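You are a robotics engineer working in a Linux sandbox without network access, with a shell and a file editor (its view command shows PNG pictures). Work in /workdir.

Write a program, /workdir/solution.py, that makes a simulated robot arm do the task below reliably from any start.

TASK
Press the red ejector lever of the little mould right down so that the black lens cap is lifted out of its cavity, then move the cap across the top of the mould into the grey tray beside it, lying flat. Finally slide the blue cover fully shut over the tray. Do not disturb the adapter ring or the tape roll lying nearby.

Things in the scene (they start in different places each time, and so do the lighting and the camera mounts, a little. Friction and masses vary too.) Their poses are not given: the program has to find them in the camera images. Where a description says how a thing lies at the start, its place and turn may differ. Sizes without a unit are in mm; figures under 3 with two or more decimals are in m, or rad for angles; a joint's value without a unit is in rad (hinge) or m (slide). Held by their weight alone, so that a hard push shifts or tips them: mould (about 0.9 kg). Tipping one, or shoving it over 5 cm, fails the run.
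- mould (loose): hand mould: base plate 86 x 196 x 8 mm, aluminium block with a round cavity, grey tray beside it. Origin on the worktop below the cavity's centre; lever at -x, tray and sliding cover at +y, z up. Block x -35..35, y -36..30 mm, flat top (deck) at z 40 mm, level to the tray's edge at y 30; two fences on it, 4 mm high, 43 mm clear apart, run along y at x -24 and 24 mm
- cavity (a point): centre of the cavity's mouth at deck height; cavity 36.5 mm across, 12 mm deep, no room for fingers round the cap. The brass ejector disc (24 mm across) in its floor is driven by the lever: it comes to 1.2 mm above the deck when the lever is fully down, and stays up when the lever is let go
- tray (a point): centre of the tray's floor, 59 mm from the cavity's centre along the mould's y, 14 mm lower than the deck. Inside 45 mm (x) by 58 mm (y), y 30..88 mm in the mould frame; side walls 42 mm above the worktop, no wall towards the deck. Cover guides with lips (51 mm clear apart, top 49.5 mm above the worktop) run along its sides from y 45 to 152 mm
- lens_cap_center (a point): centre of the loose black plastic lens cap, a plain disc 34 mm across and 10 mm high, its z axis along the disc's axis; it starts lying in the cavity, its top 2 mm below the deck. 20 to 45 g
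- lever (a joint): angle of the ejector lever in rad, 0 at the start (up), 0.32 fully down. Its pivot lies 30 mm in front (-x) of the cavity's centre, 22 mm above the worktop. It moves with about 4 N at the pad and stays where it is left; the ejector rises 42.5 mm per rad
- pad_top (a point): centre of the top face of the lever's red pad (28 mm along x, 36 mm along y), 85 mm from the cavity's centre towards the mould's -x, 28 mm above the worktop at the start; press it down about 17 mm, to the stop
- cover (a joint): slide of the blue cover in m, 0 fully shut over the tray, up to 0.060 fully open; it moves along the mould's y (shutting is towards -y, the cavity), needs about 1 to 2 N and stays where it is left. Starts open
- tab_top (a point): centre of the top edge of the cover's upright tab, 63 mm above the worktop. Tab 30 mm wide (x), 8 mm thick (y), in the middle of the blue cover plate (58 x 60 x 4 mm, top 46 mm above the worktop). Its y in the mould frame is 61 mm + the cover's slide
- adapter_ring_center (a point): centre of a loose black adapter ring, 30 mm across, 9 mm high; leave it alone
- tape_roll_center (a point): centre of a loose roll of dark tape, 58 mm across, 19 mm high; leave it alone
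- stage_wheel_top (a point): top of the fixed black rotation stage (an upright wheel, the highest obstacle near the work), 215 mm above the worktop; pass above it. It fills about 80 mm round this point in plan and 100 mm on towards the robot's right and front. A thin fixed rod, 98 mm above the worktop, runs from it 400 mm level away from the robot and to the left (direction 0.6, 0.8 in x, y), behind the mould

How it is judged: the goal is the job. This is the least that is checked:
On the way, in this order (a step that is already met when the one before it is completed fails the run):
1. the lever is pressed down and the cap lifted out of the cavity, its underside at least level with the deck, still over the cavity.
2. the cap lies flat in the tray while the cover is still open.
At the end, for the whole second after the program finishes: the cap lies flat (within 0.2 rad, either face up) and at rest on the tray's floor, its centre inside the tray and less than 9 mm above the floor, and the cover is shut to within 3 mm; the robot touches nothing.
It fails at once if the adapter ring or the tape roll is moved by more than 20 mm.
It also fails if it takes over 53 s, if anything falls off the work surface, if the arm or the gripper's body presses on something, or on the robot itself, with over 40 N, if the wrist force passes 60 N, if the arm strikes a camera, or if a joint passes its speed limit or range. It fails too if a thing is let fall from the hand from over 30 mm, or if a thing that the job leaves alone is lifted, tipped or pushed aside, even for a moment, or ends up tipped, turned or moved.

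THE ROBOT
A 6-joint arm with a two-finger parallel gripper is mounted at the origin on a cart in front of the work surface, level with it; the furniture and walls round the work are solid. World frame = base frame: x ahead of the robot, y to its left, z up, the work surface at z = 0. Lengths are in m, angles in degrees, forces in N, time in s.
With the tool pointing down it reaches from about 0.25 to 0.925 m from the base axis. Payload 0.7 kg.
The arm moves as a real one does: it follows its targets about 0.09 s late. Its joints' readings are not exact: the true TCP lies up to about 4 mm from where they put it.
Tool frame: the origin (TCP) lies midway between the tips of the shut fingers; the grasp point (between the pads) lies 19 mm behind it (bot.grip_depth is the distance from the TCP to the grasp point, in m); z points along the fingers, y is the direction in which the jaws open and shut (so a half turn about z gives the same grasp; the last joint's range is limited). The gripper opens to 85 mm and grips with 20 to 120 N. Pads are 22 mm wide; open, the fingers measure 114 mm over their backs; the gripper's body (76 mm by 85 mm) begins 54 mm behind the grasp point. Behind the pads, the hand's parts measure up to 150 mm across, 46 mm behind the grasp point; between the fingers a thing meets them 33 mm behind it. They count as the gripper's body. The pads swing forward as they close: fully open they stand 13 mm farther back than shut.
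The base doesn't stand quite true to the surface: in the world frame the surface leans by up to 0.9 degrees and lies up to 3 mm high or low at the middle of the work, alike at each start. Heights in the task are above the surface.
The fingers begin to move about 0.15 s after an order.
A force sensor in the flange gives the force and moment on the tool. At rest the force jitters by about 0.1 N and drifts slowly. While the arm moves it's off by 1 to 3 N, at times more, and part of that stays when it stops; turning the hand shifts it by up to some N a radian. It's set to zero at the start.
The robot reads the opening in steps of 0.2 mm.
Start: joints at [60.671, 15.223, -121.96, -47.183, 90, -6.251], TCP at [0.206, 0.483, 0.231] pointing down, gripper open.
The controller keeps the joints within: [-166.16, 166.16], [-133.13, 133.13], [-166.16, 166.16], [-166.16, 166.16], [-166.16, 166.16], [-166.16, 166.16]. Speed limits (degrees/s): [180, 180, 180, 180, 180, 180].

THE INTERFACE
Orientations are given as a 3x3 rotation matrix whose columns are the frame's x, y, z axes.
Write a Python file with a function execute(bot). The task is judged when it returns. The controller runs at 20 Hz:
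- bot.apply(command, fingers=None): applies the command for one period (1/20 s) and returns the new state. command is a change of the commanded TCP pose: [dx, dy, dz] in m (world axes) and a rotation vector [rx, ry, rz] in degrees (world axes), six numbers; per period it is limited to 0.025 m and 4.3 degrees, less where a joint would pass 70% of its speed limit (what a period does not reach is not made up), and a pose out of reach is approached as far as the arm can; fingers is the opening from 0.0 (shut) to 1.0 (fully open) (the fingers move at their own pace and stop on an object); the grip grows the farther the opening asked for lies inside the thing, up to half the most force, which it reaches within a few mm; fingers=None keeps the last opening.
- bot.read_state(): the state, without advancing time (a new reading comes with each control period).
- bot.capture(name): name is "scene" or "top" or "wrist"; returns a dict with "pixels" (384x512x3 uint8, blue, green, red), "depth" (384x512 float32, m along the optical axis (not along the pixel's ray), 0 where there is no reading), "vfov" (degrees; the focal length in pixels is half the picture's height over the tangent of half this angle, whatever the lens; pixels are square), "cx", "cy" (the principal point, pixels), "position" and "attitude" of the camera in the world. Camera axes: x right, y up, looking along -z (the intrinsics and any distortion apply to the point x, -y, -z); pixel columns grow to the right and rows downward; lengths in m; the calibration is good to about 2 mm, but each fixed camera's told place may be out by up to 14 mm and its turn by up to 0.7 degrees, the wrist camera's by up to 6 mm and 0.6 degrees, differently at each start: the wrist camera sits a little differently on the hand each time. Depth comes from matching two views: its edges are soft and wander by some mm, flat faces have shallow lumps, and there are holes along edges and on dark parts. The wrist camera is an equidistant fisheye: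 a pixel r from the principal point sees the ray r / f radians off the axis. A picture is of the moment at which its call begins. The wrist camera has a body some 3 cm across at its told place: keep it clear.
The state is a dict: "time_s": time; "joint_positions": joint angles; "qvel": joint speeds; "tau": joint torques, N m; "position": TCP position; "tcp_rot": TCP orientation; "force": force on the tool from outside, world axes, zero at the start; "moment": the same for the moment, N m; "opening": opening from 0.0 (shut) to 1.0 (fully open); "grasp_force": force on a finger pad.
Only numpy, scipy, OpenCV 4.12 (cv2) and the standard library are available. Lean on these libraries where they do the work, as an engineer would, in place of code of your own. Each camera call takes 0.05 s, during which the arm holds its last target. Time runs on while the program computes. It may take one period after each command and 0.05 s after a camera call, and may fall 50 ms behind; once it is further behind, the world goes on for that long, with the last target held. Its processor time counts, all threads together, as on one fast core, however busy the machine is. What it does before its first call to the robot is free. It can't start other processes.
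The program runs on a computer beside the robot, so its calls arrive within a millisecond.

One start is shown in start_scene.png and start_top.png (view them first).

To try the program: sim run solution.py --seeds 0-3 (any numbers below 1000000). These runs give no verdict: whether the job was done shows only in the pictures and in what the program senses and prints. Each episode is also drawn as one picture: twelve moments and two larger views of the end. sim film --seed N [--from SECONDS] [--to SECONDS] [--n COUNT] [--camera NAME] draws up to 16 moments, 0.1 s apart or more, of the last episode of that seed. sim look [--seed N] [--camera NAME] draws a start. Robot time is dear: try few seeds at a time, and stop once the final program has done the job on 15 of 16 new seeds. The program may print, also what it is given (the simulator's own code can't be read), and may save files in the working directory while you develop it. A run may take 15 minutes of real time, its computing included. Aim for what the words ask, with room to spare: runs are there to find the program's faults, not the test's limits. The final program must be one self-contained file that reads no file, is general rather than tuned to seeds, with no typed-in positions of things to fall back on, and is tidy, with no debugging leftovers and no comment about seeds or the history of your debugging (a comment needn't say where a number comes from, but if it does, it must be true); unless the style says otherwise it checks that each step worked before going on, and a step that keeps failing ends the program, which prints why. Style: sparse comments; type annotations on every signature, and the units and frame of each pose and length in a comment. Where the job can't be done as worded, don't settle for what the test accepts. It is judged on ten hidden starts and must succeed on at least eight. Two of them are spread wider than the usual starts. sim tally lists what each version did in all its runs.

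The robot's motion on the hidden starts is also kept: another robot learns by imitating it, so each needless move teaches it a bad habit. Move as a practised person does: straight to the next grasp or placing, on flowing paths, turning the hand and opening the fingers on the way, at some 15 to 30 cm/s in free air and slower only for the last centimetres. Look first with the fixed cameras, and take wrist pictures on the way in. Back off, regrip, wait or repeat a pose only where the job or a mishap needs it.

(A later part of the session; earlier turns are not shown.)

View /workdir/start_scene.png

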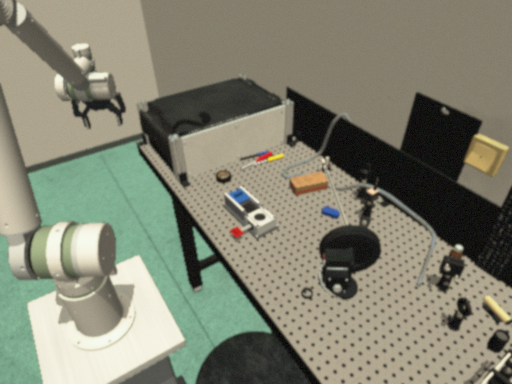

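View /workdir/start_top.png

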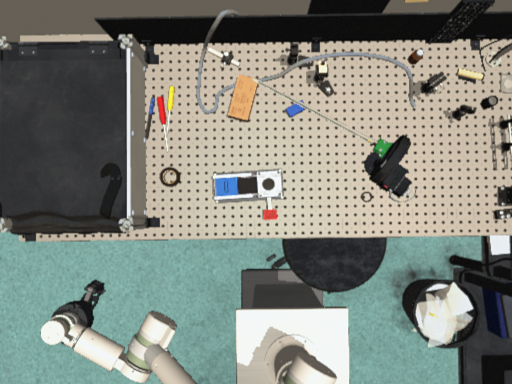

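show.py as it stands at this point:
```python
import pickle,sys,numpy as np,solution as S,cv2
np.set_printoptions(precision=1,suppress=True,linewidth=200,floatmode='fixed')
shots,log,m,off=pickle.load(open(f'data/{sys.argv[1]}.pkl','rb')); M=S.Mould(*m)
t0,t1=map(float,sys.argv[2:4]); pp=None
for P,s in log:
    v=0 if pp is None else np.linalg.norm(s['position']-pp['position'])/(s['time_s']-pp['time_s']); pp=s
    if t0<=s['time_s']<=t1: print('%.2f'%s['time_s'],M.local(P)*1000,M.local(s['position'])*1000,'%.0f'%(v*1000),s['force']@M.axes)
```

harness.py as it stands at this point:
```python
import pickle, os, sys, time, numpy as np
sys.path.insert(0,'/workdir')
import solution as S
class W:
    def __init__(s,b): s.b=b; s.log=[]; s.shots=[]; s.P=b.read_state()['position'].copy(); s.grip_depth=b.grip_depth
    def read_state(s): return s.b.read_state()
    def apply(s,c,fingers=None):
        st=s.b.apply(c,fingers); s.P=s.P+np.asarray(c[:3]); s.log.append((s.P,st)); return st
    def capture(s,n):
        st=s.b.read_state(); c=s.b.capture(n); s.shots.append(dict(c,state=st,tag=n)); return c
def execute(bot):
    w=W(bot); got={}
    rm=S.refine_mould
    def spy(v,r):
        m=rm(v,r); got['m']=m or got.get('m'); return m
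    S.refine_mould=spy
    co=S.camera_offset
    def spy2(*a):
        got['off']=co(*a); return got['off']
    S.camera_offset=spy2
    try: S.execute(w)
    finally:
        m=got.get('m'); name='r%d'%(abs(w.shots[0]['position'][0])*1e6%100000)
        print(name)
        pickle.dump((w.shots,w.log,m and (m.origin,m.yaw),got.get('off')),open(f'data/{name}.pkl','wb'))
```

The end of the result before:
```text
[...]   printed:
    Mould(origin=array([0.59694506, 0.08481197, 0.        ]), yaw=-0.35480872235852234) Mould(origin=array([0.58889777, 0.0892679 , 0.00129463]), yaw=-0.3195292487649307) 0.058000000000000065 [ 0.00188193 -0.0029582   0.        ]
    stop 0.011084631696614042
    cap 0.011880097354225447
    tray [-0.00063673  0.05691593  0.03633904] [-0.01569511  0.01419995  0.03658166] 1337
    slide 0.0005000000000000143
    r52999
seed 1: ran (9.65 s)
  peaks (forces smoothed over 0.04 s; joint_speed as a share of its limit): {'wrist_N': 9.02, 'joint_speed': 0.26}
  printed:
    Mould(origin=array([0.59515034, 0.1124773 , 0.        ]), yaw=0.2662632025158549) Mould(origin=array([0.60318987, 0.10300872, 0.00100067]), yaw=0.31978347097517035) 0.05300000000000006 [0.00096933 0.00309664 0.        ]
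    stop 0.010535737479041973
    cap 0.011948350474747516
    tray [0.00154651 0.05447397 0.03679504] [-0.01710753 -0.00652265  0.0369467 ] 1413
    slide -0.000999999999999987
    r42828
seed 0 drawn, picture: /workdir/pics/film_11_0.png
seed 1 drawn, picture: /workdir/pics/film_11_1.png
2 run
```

```bash
cd /workdir; python3 show.py r52999 0 10; cat > shots.py <<'E'
import pickle,sys,numpy as np,cv2
rows=[]
for n in sys.argv[1:]:
    shots=pickle.load(open(f'data/{n}.pkl','rb'))[0]
    ims=[c['pixels'] for c in shots if c['tag']=='wrist'][1:]
    ims=(ims+[ims[0]*0]*4)[:4]; rows.append(np.hstack(ims))
cv2.imwrite('a.png',np.vstack(rows))
E
python3 shots.py r52999 r42828
```

View /workdir/a.png

View /workdir/pics/film_11_0.png

```text
0.15 [-486.0  252.3  230.5] [-487.4  253.1  230.5] 0 [-0.1  0.1 -0.1]
0.20 [-484.4  251.5  230.5] [-487.4  253.1  230.5] 0 [-1.0 -0.0 -0.4]
0.25 [-480.9  249.6  230.5] [-486.6  253.1  230.7] 16 [-0.6  0.1 -0.6]
0.30 [-476.1  247.0  230.5] [-484.3  252.6  231.4] 49 [-1.8 -0.0  0.6]
0.35 [-470.0  243.7  230.4] [-480.5  250.7  231.6] 86 [-1.7  2.8  1.3]
0.40 [-462.6  239.7  230.4] [-475.1  247.6  231.4] 124 [-1.8  0.2  0.8]
0.45 [-454.0  235.0  230.2] [-468.3  243.7  231.2] 157 [-0.4  0.8  0.9]
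0.50 [-444.0  229.6  230.0] [-460.3  239.2  231.1] 185 [-0.3  0.4  0.4]
0.55 [-432.7  223.5  229.7] [-451.0  234.2  231.0] 211 [-0.6  1.4 -2.1]
0.60 [-420.5  216.9  229.3] [-440.5  228.6  230.8] 238 [-0.9 -0.4  0.1]
0.65 [-408.2  210.3  228.8] [-428.9  222.4  230.5] 262 [-0.6  2.3  0.3]
0.70 [-396.0  203.6  228.2] [-416.8  215.9  230.2] 276 [-0.3 -0.4 -0.2]
0.75 [-383.8  197.0  227.6] [-404.4  209.3  229.7] 280 [-0.6 -1.9  1.1]
0.80 [-371.6  190.4  226.8] [-392.1  202.6  229.2] 281 [ 0.8  0.3 -1.3]
0.85 [-359.4  183.8  225.9] [-379.8  196.0  228.5] 280 [ 3.5 -1.4  0.3]
0.90 [-347.1  177.2  224.9] [-367.5  189.3  227.7] 279 [ 2.0 -1.3 -0.5]
0.95 [-334.9  170.6  223.7] [-355.3  182.7  226.8] 279 [ 2.4 -1.8 -1.3]
1.00 [-322.8  164.0  222.5] [-343.0  176.1  225.7] 279 [ 3.2  0.0 -1.4]
1.05 [-310.6  157.4  221.1] [-330.8  169.5  224.8] 279 [ 3.7 -0.1 -0.1]
1.10 [-298.4  150.8  219.5] [-318.6  162.9  224.1] 278 [ 4.2 -0.5 -1.0]
1.15 [-286.3  144.2  217.9] [-306.4  156.4  223.9] 277 [ 5.3 -0.7 -0.1]
1.20 [-274.1  137.6  216.0] [-294.1  149.9  223.4] 277 [ 5.9  0.9 -0.7]
1.25 [-262.0  131.1  214.1] [-281.9  143.4  222.1] 278 [ 4.6 -1.7  0.5]
1.30 [-249.9  124.5  211.9] [-269.7  136.8  220.4] 278 [ 3.4 -2.5 -0.4]
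1.35 [-237.8  118.0  209.5] [-257.7  130.2  218.4] 279 [ 4.4 -0.8 -2.5]
1.40 [-225.8  111.5  207.0] [-245.9  123.3  215.8] 278 [ 5.2  0.4 -0.6]
1.45 [-213.8  105.0  204.3] [-234.4  116.2  212.8] 277 [ 6.6 -4.4 -0.3]
1.50 [-201.9   98.5  201.3] [-223.2  108.8  209.3] 276 [ 6.2 -0.8 -0.1]
1.55 [-189.9   92.1  198.1] [-211.9  101.8  205.8] 275 [ 5.8 -2.0  0.0]
1.60 [-178.1   85.6  194.6] [-200.2   95.2  202.7] 276 [ 6.4 -1.7  0.1]
1.65 [-166.3   79.3  190.9] [-188.3   88.9  199.5] 277 [ 7.1 -2.0  1.0]
1.70 [-154.6   72.9  186.9] [-176.4   82.6  196.1] 277 [ 6.9 -4.1 -0.1]
1.75 [-142.9   66.6  182.6] [-164.6   76.3  192.3] 277 [ 6.4 -3.0 -1.0]
1.80 [-131.4   60.4  177.9] [-152.9   70.0  188.3] 277 [ 6.2 -4.5 -0.5]
1.85 [-120.0   54.2  172.9] [-141.3   63.8  184.0] 277 [ 8.9 -4.8 -0.7]
1.90 [-109.0   48.3  167.6] [-129.8   57.7  179.3] 277 [ 8.5 -5.5  0.1]
1.95 [-99.3  43.0 162.5] [-118.6   51.6  174.2] 274 [ 9.8 -4.4 -1.0]
2.00 [-90.9  38.4 157.8] [-108.1   45.9  169.0] 260 [ 7.8 -5.8 -0.0]
2.05 [-83.8  34.6 153.5] [-98.8  40.8 163.9] 236 [10.0 -5.2  0.1]
2.10 [-77.8  31.4 149.7] [-90.8  36.3 159.2] 207 [ 7.6 -6.1  0.6]
2.20 [-73.4  28.2 145.0] [-80.1  30.6 151.9] 141 [ 6.5 -6.1 -0.2]
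2.25 [-71.1  24.4 137.9] [-76.8  29.3 149.5] 85 [ 7.5 -5.4  1.6]
2.30 [-70.9  20.5 128.9] [-72.7  27.5 145.6] 118 [ 6.7 -4.4  1.2]
2.35 [-72.1  16.9 119.5] [-68.8  25.2 140.0] 145 [ 9.3 -5.5  0.6]
2.40 [-74.0  13.7 110.1] [-67.9  21.9 131.5] 182 [ 8.7 -5.5 -0.3]
2.45 [-76.4  10.8 100.7] [-69.3  18.3 121.7] 212 [ 7.6 -4.7 -0.2]
2.50 [-79.0   8.3  91.3] [-71.6  15.0 111.8] 214 [ 7.6 -6.0 -0.5]
2.55 [-81.6   6.0  81.8] [-74.1  12.2 102.1] 208 [ 8.2 -5.9  0.1]
2.60 [-84.1   4.0  72.2] [-76.6   9.7  92.5] 204 [ 7.8 -7.0 -0.2]
2.65 [-86.4   2.3  62.6] [-79.2   7.6  83.0] 202 [ 8.3 -5.7  0.1]
2.70 [-88.1   1.2  54.2] [-81.6   5.7  73.3] 202 [ 7.4 -4.7 -1.3]
2.75 [-89.2   0.5  47.2] [-83.8   4.2  64.0] 195 [ 8.0 -4.5 -1.3]
2.80 [-89.7   0.2  41.6] [-85.6   3.0  55.6] 174 [ 8.9 -5.7 -1.8]
2.85 [-90.0   0.0  37.6] [-86.8   2.3  48.6] 143 [ 8.4 -6.8  0.1]
2.90 [-90.0  -0.0  35.0] [-87.4   1.9  43.1] 110 [ 8.8 -5.9 -0.1]
2.95 [-90.0  -0.0  33.3] [-87.8   1.7  39.2] 79 [ 8.3 -5.2  0.6]
3.00 [-90.0  -0.0  31.5] [-88.1   1.5  36.5] 54 [ 7.9 -6.7 -0.2]
3.05 [-90.0  -0.0  29.8] [-88.3   1.4  34.7] 38 [ 8.8 -5.6  0.2]
3.10 [-90.0  -0.0  28.0] [-88.5   1.3  33.0] 34 [ 8.3 -4.6  0.4]
3.15 [-90.0  -0.0  26.3] [-88.6   1.1  31.2] 36 [ 8.2 -5.9 -0.5]
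3.20 [-90.0  -0.0  24.5] [-88.8   1.0  29.3] 39 [ 7.6 -6.2  0.2]
3.25 [-90.0  -0.0  22.8] [-88.9   1.0  27.5] 35 [ 5.9 -5.8  6.0]
3.30 [-90.0  -0.0  21.0] [-89.0   1.0  25.8] 35 [ 5.4 -5.5  5.4]
3.35 [-90.0  -0.0  19.3] [-89.1   0.9  24.0] 36 [ 5.8 -5.5  6.1]
3.40 [-90.0  -0.0  18.8] [-89.1   0.9  22.2] 35 [ 6.2 -4.3  5.8]
3.45 [-90.0  -0.0  18.3] [-89.2   0.9  20.9] 26 [ 7.7 -3.4  5.3]
3.50 [-90.0  -0.0  17.8] [-89.2   0.8  20.1] 15 [ 8.7 -2.5  4.9]
3.55 [-90.0  -0.0  17.3] [-89.3   0.8  19.6] 11 [ 9.6 -3.4  4.6]
3.60 [-90.0  -0.0  16.8] [-89.3   0.8  19.1] 10 [ 9.6 -3.8  4.2]
3.65 [-90.0  -0.0  16.3] [-89.4   0.7  18.5] 12 [10.0 -4.0  4.4]
3.70 [-90.0  -0.0  15.8] [-89.6   0.6  17.9] 13 [10.2 -4.0  4.8]
3.75 [-90.0  -0.0  15.3] [-89.7   0.5  17.2] 13 [10.2 -3.7  4.1]
3.80 [-90.0  -0.0  14.8] [-89.8   0.5  16.6] 13 [10.6 -4.3  5.1]
3.85 [-90.0  -0.0  14.3] [-89.9   0.4  15.9] 13 [10.5 -4.5  5.4]
3.90 [-90.0  -0.0  13.8] [-90.0   0.4  15.3] 12 [10.8 -4.6  4.7]
3.95 [-90.0  -0.0  13.3] [-90.1   0.3  14.7] 12 [10.1 -4.0  5.1]
4.00 [-90.0  -0.0  12.8] [-90.2   0.3  14.2] 11 [ 9.4 -3.8  5.2]
4.05 [-90.0  -0.0  12.3] [-90.3   0.2  13.6] 11 [10.2 -3.8  5.1]
4.10 [-90.0  -0.0  11.8] [-90.3   0.2  13.1] 10 [10.4 -4.2  5.2]
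4.15 [-90.0  -0.0  11.3] [-90.4   0.2  12.6] 11 [10.1 -4.0  5.4]
4.20 [-90.0  -0.0  10.8] [-90.4   0.2  12.1] 9 [ 9.7 -4.2  8.3]
4.25 [-90.0  -0.0  11.9] [-90.4   0.2  11.8] 7 [ 8.4 -4.7  9.5]
4.30 [-89.9  -0.0  14.2] [-90.4   0.2  11.7] 0 [ 8.5 -4.7 10.1]
4.35 [-89.7  -0.2  18.1] [-90.5   0.1  11.9] 3 [10.2 -4.4  6.2]
4.40 [-89.2  -0.6  23.4] [-91.2  -0.5  12.7] 26 [ 7.3 -5.4 -1.4]
4.45 [-88.0  -1.5  30.1] [-91.9  -1.3  15.3] 57 [ 8.1 -4.9 -2.5]
4.50 [-85.8  -3.1  38.0] [-91.3  -2.0  20.8] 111 [ 7.8 -5.5 -1.9]
4.55 [-82.0  -5.7  46.6] [-90.4  -3.4  27.7] 142 [ 8.2 -3.4 -2.0]
4.60 [-76.0  -9.6  55.2] [-88.9  -5.8  35.3] 162 [ 7.2 -4.3 -1.1]
4.65 [-67.5 -14.8  62.8] [-84.8  -8.8  43.8] 197 [ 7.4 -4.8 -1.4]
4.70 [-57.1 -20.7  68.4] [-77.8 -12.7  52.3] 234 [ 6.4 -6.5  0.5]
4.75 [-45.3 -26.6  71.3] [-68.4 -17.6  59.9] 260 [ 6.7 -7.1  1.3]
4.80 [-33.7 -31.7  71.5] [-57.2 -23.1  65.4] 273 [ 6.8 -6.2 -0.2]
4.85 [-23.3 -35.5  69.5] [-45.2 -28.6  68.3] 270 [ 8.4 -7.1 -2.0]
4.90 [-14.7 -38.1  65.9] [-33.2 -33.2  70.0] 259 [ 9.0 -6.9  1.3]
4.95 [ -8.0 -39.4  61.2] [-22.6 -36.8  69.2] 224 [ 9.0 -5.7  0.8]
5.00 [ -3.6 -39.8  56.0] [-14.3 -39.2  65.7] 186 [ 9.2 -6.5  0.4]
5.05 [ -1.2 -39.6  51.2] [ -8.6 -40.5  60.5] 156 [ 8.5 -6.5 -0.1]
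5.10 [ -0.3 -39.2  47.4] [ -5.6 -41.1  54.4] 137 [ 6.6 -6.2 -1.6]
5.15 [ -0.0 -38.9  45.0] [ -3.7 -40.7  49.3] 110 [ 6.1 -6.9 -1.3]
5.20 [  0.0 -38.7  44.0] [ -2.7 -40.4  45.5] 79 [ 8.0 -6.3 -1.3]
5.30 [  0.0 -37.7  44.0] [ -1.7 -40.1  42.7] 30 [ 8.1 -5.3 -0.9]
5.35 [ -0.0 -35.2  44.0] [ -1.0 -39.9  43.1] 17 [ 7.4 -5.1  0.6]
5.40 [  0.0 -31.2  44.0] [  0.1 -39.0  43.7] 30 [ 7.1 -6.2 -1.5]
5.45 [  0.0 -25.6  44.0] [  1.3 -36.2  44.7] 65 [ 7.3 -6.9  0.3]
5.50 [  0.0 -18.7  44.0] [  1.9 -31.5  45.4] 96 [ 7.3 -7.6 -0.3]
5.55 [  0.0 -11.7  44.0] [  1.8 -25.2  45.5] 126 [ 7.1 -4.7  1.7]
5.60 [-0.0 -4.7 44.0] [  1.5 -17.9  45.4] 147 [ 7.3 -5.9  0.5]
5.65 [ 0.0  2.4 44.0] [  1.2 -10.2  45.3] 154 [ 6.9 -6.5  1.1]
5.70 [ 0.0  9.4 44.0] [ 1.0 -2.5 45.2] 154 [ 8.2 -6.5  1.4]
5.75 [-0.0 16.5 44.0] [ 0.7  5.0 45.1] 150 [ 8.3 -6.4  0.5]
5.80 [ 0.0 23.5 44.0] [ 0.4 12.3 44.9] 146 [ 8.1 -6.0  0.2]
5.85 [-0.0 31.0 45.2] [ 0.2 19.5 44.7] 144 [ 8.3 -6.2 -0.8]
5.90 [ 0.0 39.3 48.8] [-0.1 26.7 44.9] 144 [ 8.0 -8.6  0.5]
5.95 [ 0.0 48.4 54.1] [-0.5 34.3 45.9] 154 [ 9.5 -5.7  0.6]
6.00 [ 0.0 58.8 60.1] [-1.3 42.4 47.4] 165 [ 9.0 -4.9 -0.7]
6.05 [ 0.0 70.8 66.1] [-1.9 51.6 51.1] 199 [ 7.6 -6.5 -0.9]
6.10 [-0.0 83.7 71.1] [-1.7 62.4 56.6] 243 [ 7.8 -5.2  0.4]
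6.15 [ 0.0 96.7 74.8] [-1.3 74.7 62.6] 273 [ 7.1 -5.7  0.9]
6.20 [  0.0 108.8  77.0] [-0.9 87.8 67.9] 281 [ 7.8 -6.0  0.8]
6.25 [  0.0 119.5  77.7] [ -0.7 100.6  72.0] 270 [ 6.6 -6.5 -0.2]
6.30 [ -0.0 128.8  77.0] [ -0.3 112.8  76.0] 256 [ 6.4 -7.6  0.6]
6.35 [  0.0 136.3  74.8] [  0.2 123.7  78.2] 223 [ 7.4 -6.0  2.0]
6.40 [  0.0 141.4  70.9] [  0.3 132.7  78.0] 181 [ 7.3 -5.3 -0.1]
6.45 [ -0.0 143.9  65.6] [  0.2 139.6  75.5] 145 [ 7.4 -4.4  0.8]
6.50 [  0.0 144.3  60.3] [ -0.5 143.4  70.4] 127 [ 6.3 -5.9 -0.1]
6.55 [  0.0 144.0  56.4] [ -1.1 144.7  64.2] 127 [ 6.5 -6.5 -0.4]
6.60 [  0.0 143.6  54.0] [ -1.2 144.7  58.7] 111 [ 7.9 -6.9 -0.6]
6.65 [  0.0 143.5  53.0] [ -1.1 144.8  54.9] 75 [ 8.7 -5.6 -0.9]
6.75 [  0.0 142.6  53.0] [ -0.7 145.1  52.6] 24 [ 7.7 -5.1 -0.2]
6.80 [  0.0 140.2  53.0] [ -0.4 145.3  52.9] 11 [ 6.9 -5.7 -0.3]
6.85 [  0.0 136.4  53.0] [ -0.2 145.0  52.9] 7 [ 8.4 -4.4  0.7]
6.90 [ -0.0 131.3  53.0] [ -0.8 142.3  51.8] 58 [ 7.3 -5.0  2.3]
6.95 [  0.0 124.8  53.0] [ -1.4 137.6  50.7] 99 [ 7.1 -5.0  0.3]
7.00 [  0.0 118.0  53.0] [ -1.6 131.5  50.4] 122 [ 6.6 -2.3 -0.8]
7.05 [  0.0 111.2  53.0] [ -1.5 124.5  50.7] 140 [ 7.4 -4.2 -0.4]
7.10 [  0.0 104.4  53.0] [ -1.2 117.2  51.2] 147 [ 7.2 -2.7 -0.4]
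7.15 [ 0.0 97.7 53.0] [ -0.9 109.9  51.8] 146 [ 7.6 -3.2  0.3]
7.20 [-0.0 92.0 53.0] [ -0.4 102.8  52.4] 143 [ 6.8 -3.4 -0.4]
7.25 [ 0.0 87.8 53.0] [-0.1 96.2 52.9] 131 [ 6.8 -4.3 -2.0]
7.30 [ 0.0 84.9 53.0] [ 0.2 90.8 53.2] 110 [ 7.5 -5.1 -1.1]
7.35 [-0.0 83.5 53.0] [ 0.3 86.8 53.4] 81 [ 8.0 -4.3  0.3]
7.40 [-0.0 82.8 53.0] [ 0.4 84.3 53.5] 50 [ 7.4 -4.5  0.2]
7.45 [-0.0 82.0 53.0] [ 0.4 83.0 53.6] 25 [ 7.8 -4.5 -0.9]
7.50 [-0.0 81.2 53.0] [ 0.4 82.4 53.6] 13 [ 8.1 -4.0 -0.4]
7.55 [-0.0 80.5 53.0] [ 0.3 81.9 53.6] 10 [ 8.4 -3.3 -0.5]
7.60 [-0.0 79.8 53.0] [ 0.3 81.4 53.6] 11 [ 8.6 -3.5 -0.9]
7.65 [-0.0 79.0 53.0] [ 0.2 80.7 53.6] 13 [ 8.6 -3.9 -0.7]
7.70 [-0.0 78.2 53.0] [ 0.2 80.0 53.6] 14 [ 8.5 -3.5 -1.0]
7.75 [-0.0 77.5 53.0] [ 0.2 79.2 53.6] 15 [ 8.2 -3.6 -0.8]
7.80 [-0.0 76.7 53.0] [ 0.2 78.5 53.6] 16 [ 8.6 -3.1 -0.6]
7.85 [-0.0 76.0 53.0] [ 0.1 77.7 53.6] 16 [ 8.9 -3.8 -0.3]
7.90 [-0.0 77.0 53.1] [ 0.1 76.9 53.6] 15 [ 8.4 -3.7 -0.2]
7.95 [-0.0 79.2 54.3] [ 0.1 76.8 53.6] 3 [ 8.3 -3.9 -0.6]
8.00 [-0.0 81.5 57.6] [ 0.2 76.8 53.9] 5 [ 8.1 -4.6 -0.2]
8.05 [-0.0 83.3 62.8] [-0.5 76.5 54.5] 19 [ 8.0 -4.7 -1.8]
8.10 [-0.0 84.5 69.8] [-0.9 77.4 57.3] 60 [ 8.0 -5.2 -1.3]
8.15 [ 0.0 85.1 76.9] [-0.6 79.2 63.1] 120 [ 7.0 -6.9 -1.6]
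8.20 [-0.0 85.4 82.4] [ 0.0 80.9 70.6] 154 [ 6.4 -5.2  0.1]
8.25 [-0.0 85.5 86.5] [ 0.5 82.1 78.0] 150 [ 8.3 -6.5  0.0]
8.30 [-0.0 85.5 89.0] [ 0.9 83.0 84.1] 125 [ 8.6 -5.7  0.1]
8.35 [-0.0 85.5 90.0] [ 1.1 83.7 88.5] 89 [ 7.6 -7.1  0.6]
```

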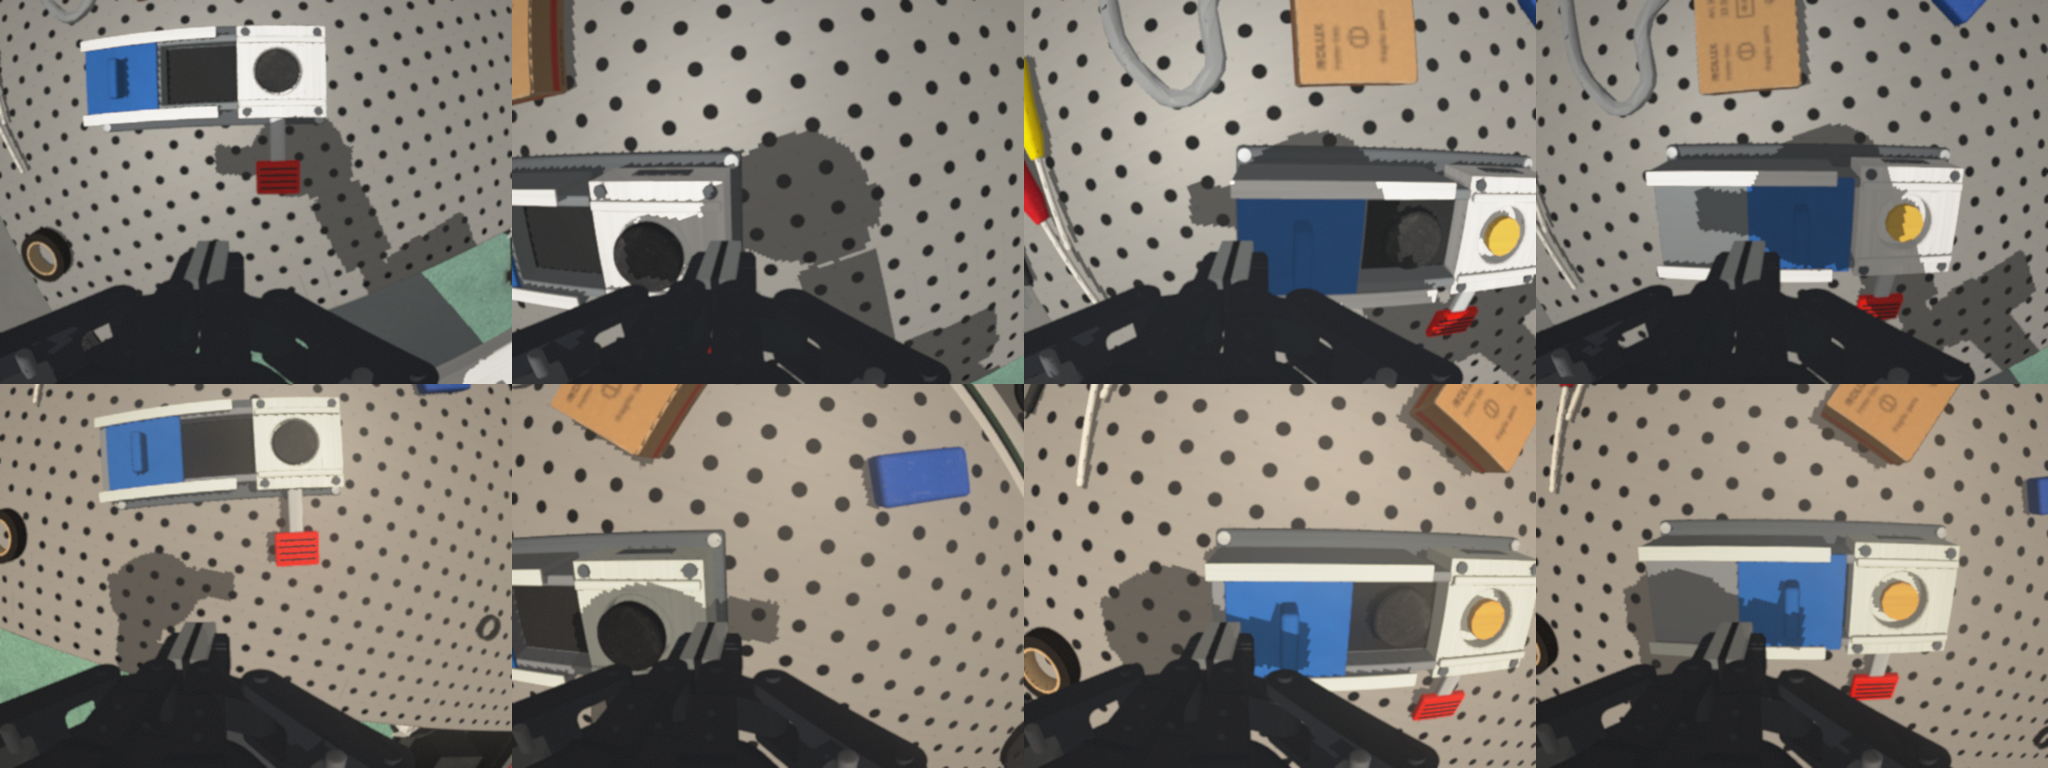

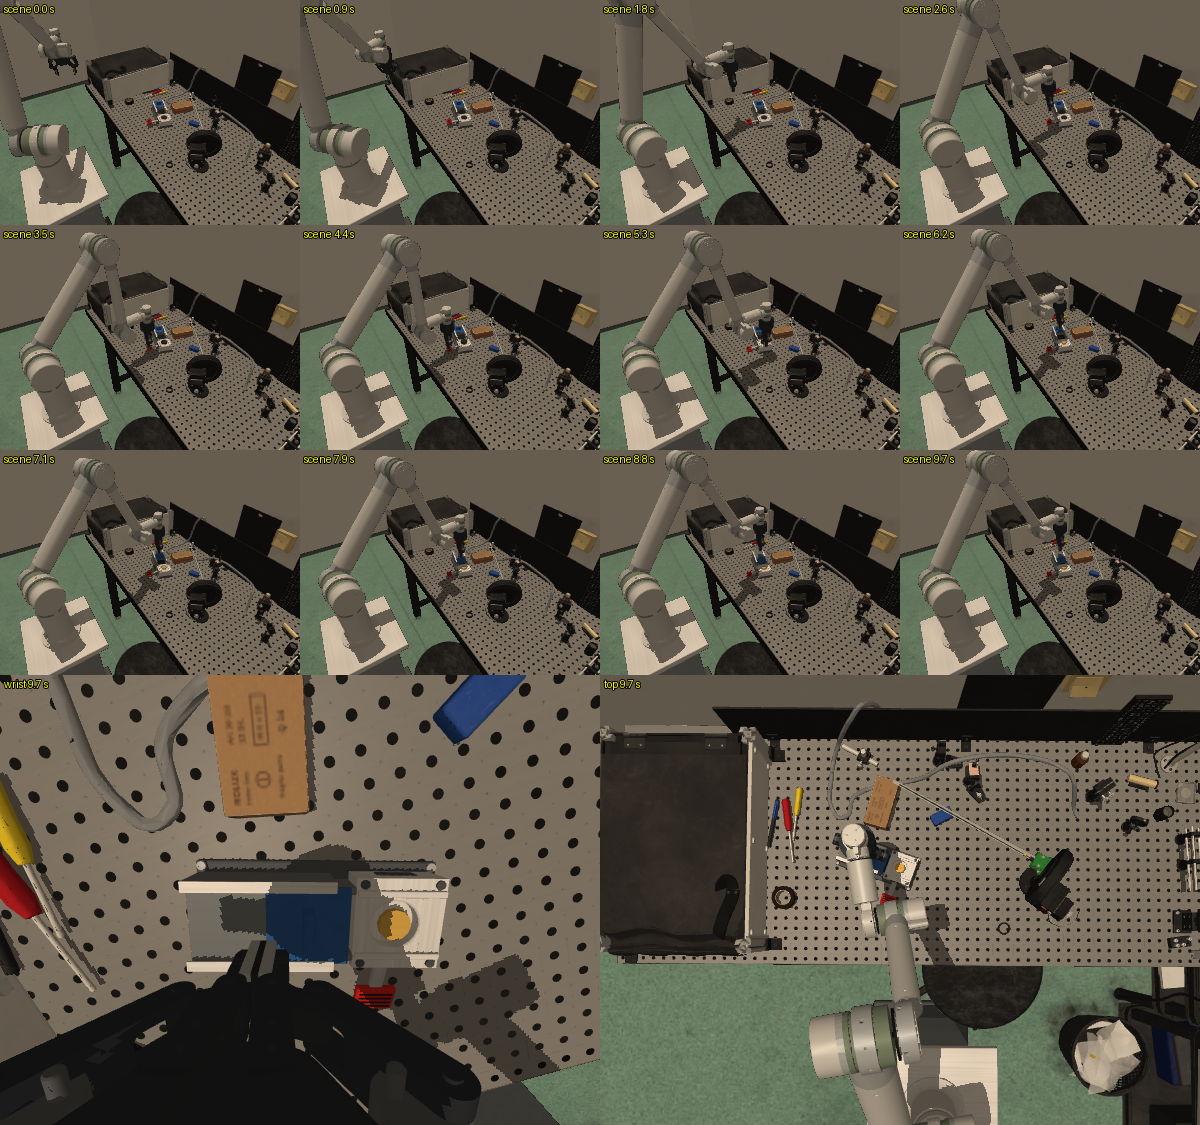

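```bash
cd /workdir; python3 show.py r42828 2.9 9; cat > ortho.py <<'E'
import pickle,sys,numpy as np,cv2,solution as S
rows=[]
for n in sys.argv[1:]:
    shots,log,m,off=pickle.load(open(f'data/{n}.pkl','rb')); M=S.Mould(*m); ims=[]
    w=[c for c in shots if c['tag']=='wrist']
    for c,z in((w[1],.041),(w[-2],.041),(w[-1],.041),(w[-1],.046)):
        v=S.View(c,True,c['state']['tcp_rot']@off); col,cells=v.plan(M,(0,.04,z),(.035,.07),.0003)
        b,g,r=np.moveaxis(col,-1,0); ye=(r>1.6*b+10)&(g>1.3*b)&(np.hypot(cells[...,0],cells[...,1])<.02)
        if ye.sum()>100 and z<.045: print(n,'brass',(cells[ye].mean(0)*1000).round(1))
        im=(255*(col/255)**.6).astype(np.uint8).copy()
        for y in(0,.030,.031): im[::3,round((y+.03)/.0003)]=(0,0,255)
        ims.append(im)
    rows.append(np.hstack(ims))
cv2.imwrite('a.png',np.vstack(rows))
E
python3 ortho.py r52999 r42828; sim film --seed 1 --from 5.4 --to 6.5 --n 12 --camera wrist
```

View /workdir/a.png

```text
2.90 [-90.0  -0.0  35.6] [-87.1  -0.4  43.9] 111 [-4.4  1.5 -0.5]
2.95 [-90.0  -0.0  33.8] [-87.5  -0.4  39.9] 81 [-5.0  0.7  0.3]
3.00 [-90.0  -0.0  32.1] [-87.9  -0.3  37.1] 55 [-4.6  0.6 -0.1]
3.05 [-90.0  -0.0  30.3] [-88.1  -0.2  35.2] 38 [-3.5  0.2  0.1]
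3.10 [-90.0  -0.0  28.6] [-88.2  -0.2  33.6] 34 [-4.2  1.0  0.3]
3.15 [-90.0  -0.0  26.8] [-88.4  -0.1  31.8] 36 [-3.0  1.0  0.7]
3.20 [-90.0  -0.0  25.1] [-88.6  -0.1  29.9] 39 [-2.9  0.4  0.1]
3.25 [-90.0  -0.0  23.3] [-88.6  -0.1  28.1] 36 [-5.1  1.2  4.4]
3.30 [-90.0  -0.0  21.6] [-88.7  -0.1  26.4] 34 [-6.8  0.3  5.8]
3.35 [-90.0  -0.0  19.8] [-88.8  -0.0  24.5] 37 [-6.5 -0.1  5.5]
3.40 [-90.0  -0.0  19.3] [-88.8  -0.0  22.7] 35 [-4.5 -0.3  6.2]
3.45 [-90.0  -0.0  18.8] [-88.9   0.0  21.4] 27 [-2.5  0.5  5.5]
3.50 [-90.0  -0.0  18.3] [-88.9   0.0  20.6] 16 [-1.2  0.4  4.3]
3.55 [-90.0  -0.0  17.8] [-89.0   0.1  20.0] 12 [-0.4  1.2  4.3]
3.60 [-90.0  -0.0  17.3] [-89.1   0.1  19.5] 11 [-0.5  0.9  4.1]
3.65 [-90.0  -0.0  16.8] [-89.2   0.2  18.9] 12 [-1.0  1.1  4.3]
3.70 [-90.0  -0.0  16.3] [-89.4   0.2  18.3] 13 [-1.2  0.9  4.1]
3.75 [-90.0  -0.0  15.8] [-89.5   0.3  17.7] 13 [-0.1  1.3  4.4]
3.80 [-90.0  -0.0  15.3] [-89.6   0.3  17.0] 13 [-0.6  1.8  4.5]
3.85 [-90.0  -0.0  14.8] [-89.7   0.4  16.4] 13 [-0.7  1.9  4.5]
3.90 [-90.0  -0.0  14.3] [-89.8   0.4  15.8] 12 [-1.6  1.9  5.5]
3.95 [-90.0  -0.0  13.8] [-89.9   0.4  15.2] 12 [-1.3  1.4  5.0]
4.00 [-90.0  -0.0  13.3] [-90.0   0.4  14.7] 12 [-1.3  1.8  5.1]
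4.05 [-90.0  -0.0  12.8] [-90.1   0.5  14.1] 11 [-1.3  2.1  5.2]
4.10 [-90.0  -0.0  12.3] [-90.2   0.5  13.6] 11 [-1.2  2.1  4.5]
4.15 [-90.0  -0.0  11.8] [-90.2   0.5  13.0] 11 [-1.0  1.3  5.3]
4.20 [-90.0  -0.0  11.3] [-90.3   0.5  12.5] 11 [-1.4  0.5  5.1]
4.25 [-90.0  -0.0  10.8] [-90.3   0.5  12.1] 8 [-3.1  0.9  8.3]
4.30 [-90.0  -0.0  11.9] [-90.3   0.5  11.7] 8 [-4.0  1.6  9.0]
4.35 [-89.9  -0.0  14.3] [-90.3   0.5  11.7] 1 [-4.2  1.9 10.3]
4.40 [-89.7  -0.2  18.1] [-90.4   0.5  11.8] 3 [-2.1  1.0  7.3]
4.45 [-89.2  -0.6  23.5] [-91.3   0.7  12.7] 25 [-4.6  0.3 -0.7]
4.50 [-88.0  -1.5  30.2] [-92.4   0.7  15.2] 55 [-3.2  0.8 -0.3]
4.55 [-85.8  -3.1  38.0] [-92.7   0.3  20.3] 102 [-2.2  1.0  0.1]
4.60 [-82.0  -5.7  46.6] [-92.1  -0.5  26.9] 134 [-3.7  0.1  0.3]
4.65 [-76.0  -9.6  55.2] [-89.4  -2.4  34.8] 171 [-3.7 -0.3 -0.4]
4.70 [-67.5 -14.8  62.9] [-84.6  -5.4  43.5] 207 [-4.3 -0.6 -1.7]
4.75 [-57.1 -20.7  68.4] [-77.4  -9.7  52.1] 240 [-4.0  1.2  1.4]
4.80 [-45.3 -26.6  71.3] [-67.9 -15.2  59.6] 266 [-4.6  1.1  1.5]
4.85 [-33.7 -31.7  71.5] [-56.6 -21.2  65.2] 279 [-3.4  0.4  1.5]
4.90 [-23.3 -35.5  69.5] [-44.4 -27.1  69.1] 282 [-4.2  1.3  0.7]
4.95 [-14.6 -38.1  65.9] [-32.3 -32.2  71.0] 265 [-5.2 -0.7  0.4]
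5.00 [ -8.0 -39.4  61.1] [-22.1 -35.9  69.6] 220 [-5.0 -0.2  2.1]
5.05 [ -3.6 -39.8  56.0] [-14.2 -38.5  65.7] 183 [-4.9  0.6  0.5]
5.10 [ -1.2 -39.6  51.2] [ -8.7 -40.3  60.5] 156 [-2.2  1.3  0.6]
5.15 [ -0.3 -39.2  47.4] [ -5.8 -41.2  54.5] 134 [-3.3  0.1  1.1]
5.20 [ -0.0 -38.9  45.0] [ -4.6 -41.6  49.0] 113 [-3.3  1.0 -0.1]
5.25 [  0.0 -38.8  44.0] [ -3.8 -41.7  45.2] 77 [-3.7  1.4 -1.5]
5.35 [  0.0 -37.7  44.0] [ -2.7 -40.8  42.7] 29 [-4.2 -0.1  0.1]
5.40 [ -0.0 -35.2  44.0] [ -2.0 -40.0  43.0] 23 [-4.1 -0.5  0.5]
5.45 [ -0.0 -31.2  44.0] [ -1.3 -38.2  43.2] 38 [-4.3 -0.6 -0.1]
5.50 [  0.0 -25.6  44.0] [ -0.3 -35.2  43.5] 65 [-4.4 -1.0 -0.1]
5.55 [ -0.0 -18.7  44.0] [  1.1 -30.7  43.9] 94 [-2.9 -0.8  0.4]
5.60 [  0.0 -11.7  44.0] [  2.0 -24.6  43.9] 123 [-3.8  0.9 -0.5]
5.65 [ 0.0 -4.7 44.0] [  1.7 -17.3  43.3] 148 [-2.6  0.2 -1.7]
5.70 [ 0.0  2.4 44.0] [ 1.1 -9.5 42.8] 156 [-4.7 -0.2 -1.0]
5.75 [-0.0  9.4 44.0] [ 0.8 -1.9 42.8] 152 [-2.7  1.7 -0.8]
5.80 [ 0.0 16.5 44.0] [ 0.6  5.5 43.0] 148 [-3.4  0.1 -0.8]
5.85 [ 0.0 23.5 44.0] [ 0.6 12.7 43.4] 144 [-4.1  0.0 -0.4]
5.90 [-0.0 31.4 45.3] [ 0.5 19.8 43.8] 142 [-4.4  1.3 -0.4]
5.95 [ 0.0 40.1 49.3] [ 0.4 27.1 44.4] 148 [-5.1  0.8 -1.9]
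6.00 [ 0.0 49.7 55.1] [ 0.6 35.1 46.9] 166 [-5.5 -1.2 -0.1]
6.05 [ 0.0 60.7 61.5] [ 0.6 43.9 51.1] 197 [-3.4 -1.6  0.4]
6.10 [-0.0 73.4 67.8] [ 0.6 54.0 57.0] 233 [-4.2  0.6 -0.8]
6.15 [-0.0 86.9 72.8] [ 1.0 65.4 63.8] 266 [-2.9  0.3 -0.1]
6.20 [-0.0 99.8 76.0] [ 1.4 78.1 70.3] 286 [-4.2  2.1  1.3]
6.25 [ -0.0 111.4  77.5] [ 1.5 91.3 75.3] 283 [-3.1  2.1  1.8]
6.30 [ -0.0 121.5  77.4] [  1.2 104.1  78.4] 262 [-3.0  0.5 -0.3]
6.35 [ -0.0 129.8  75.6] [  0.6 115.5  79.4] 231 [-4.9  1.1 -0.3]
6.40 [ -0.0 135.7  72.0] [  0.1 125.3  79.4] 196 [-3.0  2.7  1.5]
6.45 [  0.0 138.7  66.7] [ -0.5 133.0  78.0] 156 [-3.2  0.9  0.2]
6.50 [  0.0 139.3  60.9] [ -0.4 138.0  74.6] 122 [-3.7  0.6  0.8]
6.55 [  0.0 139.0  56.7] [ -0.3 140.2  68.9] 121 [-3.1  3.0  1.4]
6.60 [  0.0 138.7  54.1] [ -0.5 140.5  62.6] 127 [-3.5  0.4 -0.8]
6.65 [  0.0 138.5  53.0] [ -0.9 140.5  57.3] 106 [-3.7  0.3 -0.2]
6.75 [  0.0 137.5  53.0] [ -1.3 140.5  52.6] 47 [-3.5  0.5 -0.1]
6.80 [  0.0 135.1  53.0] [ -1.1 140.5  52.5] 4 [-3.7  1.3 -0.3]
6.85 [ -0.0 131.1  53.0] [ -0.9 139.5  52.7] 21 [-3.5  2.3 -0.3]
6.90 [  0.0 125.7  53.0] [ -0.6 136.7  52.8] 56 [-3.6  1.5 -0.7]
6.95 [  0.0 119.0  53.0] [ -0.1 132.0  52.9] 93 [-5.1  2.9  0.7]
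7.00 [  0.0 112.1  53.0] [  0.3 125.9  52.9] 123 [-5.1  2.2 -0.6]
7.05 [  0.0 105.1  53.0] [  0.8 118.7  52.9] 143 [-3.1  2.3 -2.2]
7.10 [ 0.0 98.2 53.0] [  1.2 111.2  53.1] 152 [-4.8  3.5 -0.5]
7.15 [ 0.0 92.4 53.0] [  1.5 103.6  53.2] 151 [-3.5  4.4 -1.2]
7.20 [-0.0 87.9 53.0] [ 1.7 96.6 53.2] 140 [-5.0  2.4 -1.1]
7.25 [ 0.0 85.0 53.0] [ 1.7 90.8 53.2] 117 [-4.5  1.9 -0.9]
7.30 [ 0.0 83.5 53.0] [ 1.5 86.5 53.2] 86 [-3.6  0.8 -1.1]
7.35 [ 0.0 82.8 53.0] [ 1.3 83.9 53.1] 53 [-3.7  1.1  0.3]
7.40 [ 0.0 82.0 53.0] [ 1.2 82.6 53.1] 26 [-2.5  1.3  0.5]
7.45 [ 0.0 81.3 53.0] [ 1.0 82.0 53.0] 12 [-2.8  2.2  1.0]
7.50 [ 0.0 80.5 53.0] [ 0.8 81.7 52.9] 9 [-3.2  2.6  1.1]
7.55 [ 0.0 79.8 53.0] [ 0.6 81.2 52.7] 10 [-3.4  2.1  0.6]
7.60 [ 0.0 79.0 53.0] [ 0.4 80.7 52.7] 11 [-2.7  2.4  0.4]
7.65 [ 0.0 78.3 53.0] [ 0.4 80.0 52.7] 13 [-2.6  1.5  0.1]
7.70 [ 0.0 77.5 53.0] [ 0.3 79.2 52.9] 16 [-2.7  1.7 -0.4]
7.75 [-0.0 76.8 53.0] [ 0.2 78.5 53.0] 16 [-3.3  1.2  0.7]
7.80 [-0.0 76.0 53.0] [ 0.2 77.7 53.1] 16 [-3.7  2.1  0.8]
7.85 [-0.0 77.0 53.1] [ 0.2 76.9 53.2] 16 [-3.9  2.5 -0.3]
7.90 [-0.0 79.2 54.3] [ 0.3 76.7 53.4] 6 [-3.7  1.8 -0.5]
7.95 [ 0.0 81.5 57.6] [ 0.4 76.6 54.1] 15 [-2.8  0.3  0.2]
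8.00 [ 0.0 83.3 62.8] [ 0.1 76.9 55.7] 33 [-3.6  0.8 -0.3]
8.05 [ 0.0 84.5 69.8] [-0.5 78.3 59.0] 73 [-4.5  2.0 -2.0]
8.10 [ 0.0 85.1 76.9] [-1.0 80.1 64.4] 114 [-4.4  0.9 -0.4]
8.15 [ 0.0 85.4 82.4] [-1.5 81.6 71.2] 140 [-3.4  0.0 -0.1]
8.20 [-0.0 85.5 86.5] [-1.9 82.6 77.9] 137 [-3.2  2.4 -0.9]
8.25 [-0.0 85.5 89.0] [-2.1 83.2 83.5] 112 [-5.3  1.5  0.0]
8.30 [ 0.0 85.5 90.0] [-1.7 83.7 87.7] 85 [-4.2  1.3  1.1]
r52999 brass [ 0.2 -1.1 41. ]
r52999 brass [-0.7 -2.9 41. ]
r42828 brass [-0.2 -0.7 41. ]
r42828 brass [-0.2 -5.2 41. ]
picture: /workdir/pics/part_0_1.png
```

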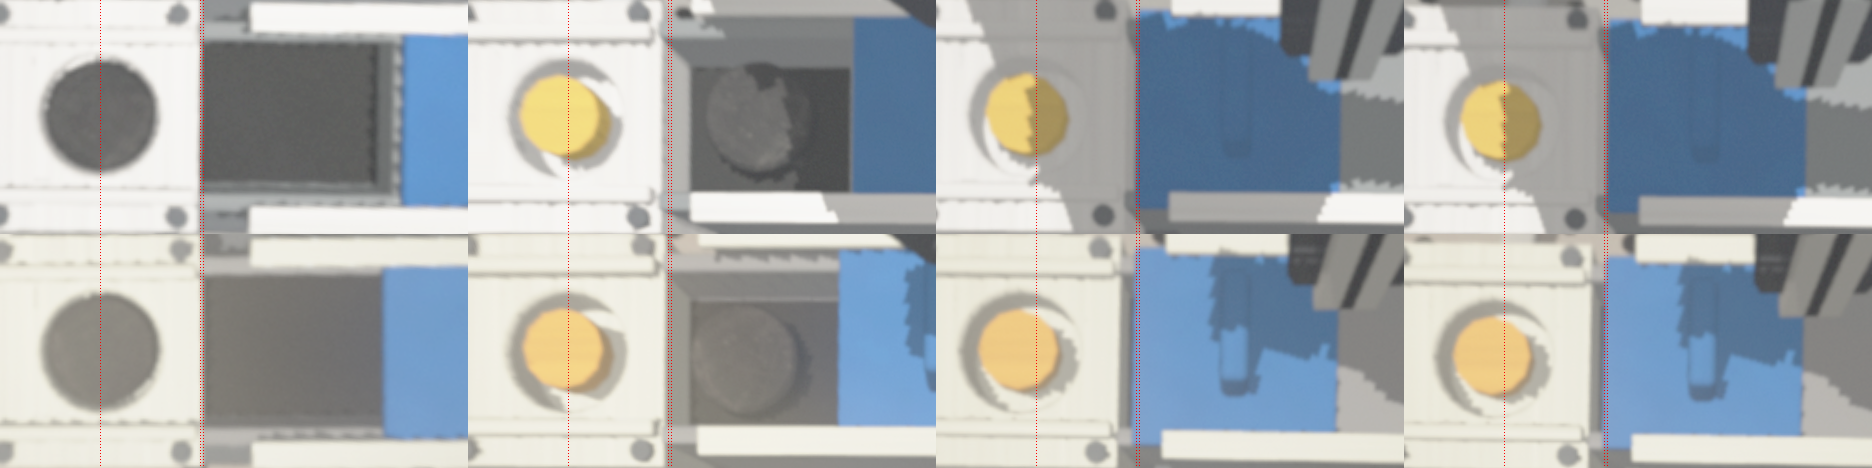

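```bash
cd /workdir; cat > exp2.py <<'E'
import sys; sys.path.insert(0,'/workdir')
import harness, solution as S, numpy as np
def meas(arm,M):
    v=arm.look(); col,cells=v.plan(M,(0,0,.0412),(.03,.03))
    b,g,r=np.moveaxis(col,-1,0); ye=(r>1.6*b+10)&(g>1.3*b)
    c=cells[ye]
    print('t %.2f tcp %.1f brass x %.1f ymin %.1f edge-31 %.1f F %.1f'%(arm.state['time_s'],M.local(arm.position)[1]*1e3,c[:,0].mean()*1e3,np.percentile(c[:,1],.3)*1e3,S.cover_slide(v,M)*1e3,(arm.state['force']@M.axes)[1]))
def shut(arm,M):
    for _ in range(4): arm.step(arm.target)
    meas(arm,M)
    for y in(.110,.088):
        arm.move(M.world([(0,y,S.TAB_Z)]),.06)
        for _ in range(4): arm.step(arm.target)
        meas(arm,M)
    for k in range(8):
        for _ in range(4): arm.step(arm.target-M.axes[:,1]*.0005)
        meas(arm,M)
    arm.velocity=np.zeros(3)
    arm.move(M.world([(0,.085,S.TAB_Z),(0,.085,.09)]),.2)
    meas(arm,M)
S.shut_cover=shut
execute=harness.execute
E
sim run exp2.py --seeds 1-2
```

View /workdir/pics/part_0_1.png

```text
seed 1: ran (12.3 s)
  peaks (forces smoothed over 0.04 s; joint_speed as a share of its limit): {'wrist_N': 9.02, 'joint_speed': 0.26}
  printed:
    Mould(origin=array([0.59515034, 0.1124773 , 0.        ]), yaw=0.2662632025158549) Mould(origin=array([0.60318987, 0.10300872, 0.00100067]), yaw=0.31978347097517035) 0.05300000000000006 [0.00096933 0.00309664 0.        ]
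    stop 0.010535737479041973
    cap 0.011948350474747516
    tray [0.00154651 0.05447397 0.03679504] [-0.01710753 -0.00652265  0.0369467 ] 1413
    t 6.90 tcp 140.5 brass x -0.0 ymin -13.0 edge-31 51.0 F 0.8
    t 7.70 tcp 109.7 brass x -0.2 ymin -14.0 edge-31 31.5 F 1.7
    t 8.40 tcp 87.6 brass x -0.5 ymin -13.5 edge-31 10.0 F 1.5
    t 8.65 tcp 87.4 brass x -0.5 ymin -13.5 edge-31 9.5 F 2.1
    t 8.90 tcp 85.3 brass x -0.5 ymin -13.5 edge-31 7.5 F 2.2
    t 9.15 tcp 83.1 brass x -0.5 ymin -13.7 edge-31 5.5 F 1.6
    t 9.40 tcp 81.0 brass x -0.6 ymin -13.5 edge-31 3.5 F 2.6
    t 9.65 tcp 79.1 brass x -0.6 ymin -13.8 edge-31 1.5 F 1.9
    t 9.90 tcp 77.1 brass x -0.6 ymin -13.5 edge-31 -0.5 F 2.4
    t 10.15 tcp 75.1 brass x -0.6 ymin -14.0 edge-31 -2.0 F 2.6
    t 10.40 tcp 73.2 brass x -0.7 ymin -16.0 edge-31 -4.0 F 2.8
    t 10.95 tcp 83.0 brass x -0.8 ymin -16.5 edge-31 -4.5 F 1.4
    r42828
seed 2: ran (12.0 s)
  peaks (forces smoothed over 0.04 s; joint_speed as a share of its limit): {'wrist_N': 9.31, 'joint_speed': 0.29}
  printed:
    Mould(origin=array([0.53405915, 0.11234226, 0.        ]), yaw=-0.2800964151844485) Mould(origin=array([ 0.51969581,  0.10825107, -0.00104458]), yaw=-0.2742485286305595) 0.05950000000000007 [ 0.00325984 -0.00165167  0.        ]
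    stop 0.014507448361735762
    cap 0.011924658669580965
    tray [-0.00174474  0.05881659  0.03714655] [-0.00835402  0.00377283  0.03738752] 1281
    t 6.50 tcp 146.8 brass x -1.5 ymin -12.9 edge-31 60.0 F -2.4
    t 7.40 tcp 109.9 brass x -1.6 ymin -12.0 edge-31 32.0 F -0.6
    t 8.10 tcp 87.8 brass x -1.6 ymin -12.0 edge-31 10.0 F -0.8
    t 8.35 tcp 87.4 brass x -1.6 ymin -12.0 edge-31 10.0 F -0.1
    t 8.60 tcp 85.3 brass x -1.6 ymin -12.0 edge-31 7.5 F -0.6
    t 8.85 tcp 83.1 brass x -1.6 ymin -12.0 edge-31 5.5 F -0.4
    t 9.10 tcp 81.1 brass x -1.6 ymin -12.0 edge-31 3.5 F 0.1
    t 9.35 tcp 79.1 brass x -1.6 ymin -12.0 edge-31 2.0 F -0.0
    t 9.60 tcp 77.2 brass x -1.7 ymin -12.0 edge-31 0.5 F -0.0
    t 9.85 tcp 75.2 brass x -1.8 ymin -14.0 edge-31 -1.5 F 0.7
    t 10.10 tcp 73.1 brass x -1.7 ymin -16.0 edge-31 -3.5 F 0.6
    t 10.65 tcp 82.3 brass x -1.8 ymin -17.0 edge-31 -4.5 F -0.8
    r36296
seed 1 drawn, picture: /workdir/pics/film_13_1.png
seed 2 drawn, picture: /workdir/pics/film_13_2.png
2 run
```

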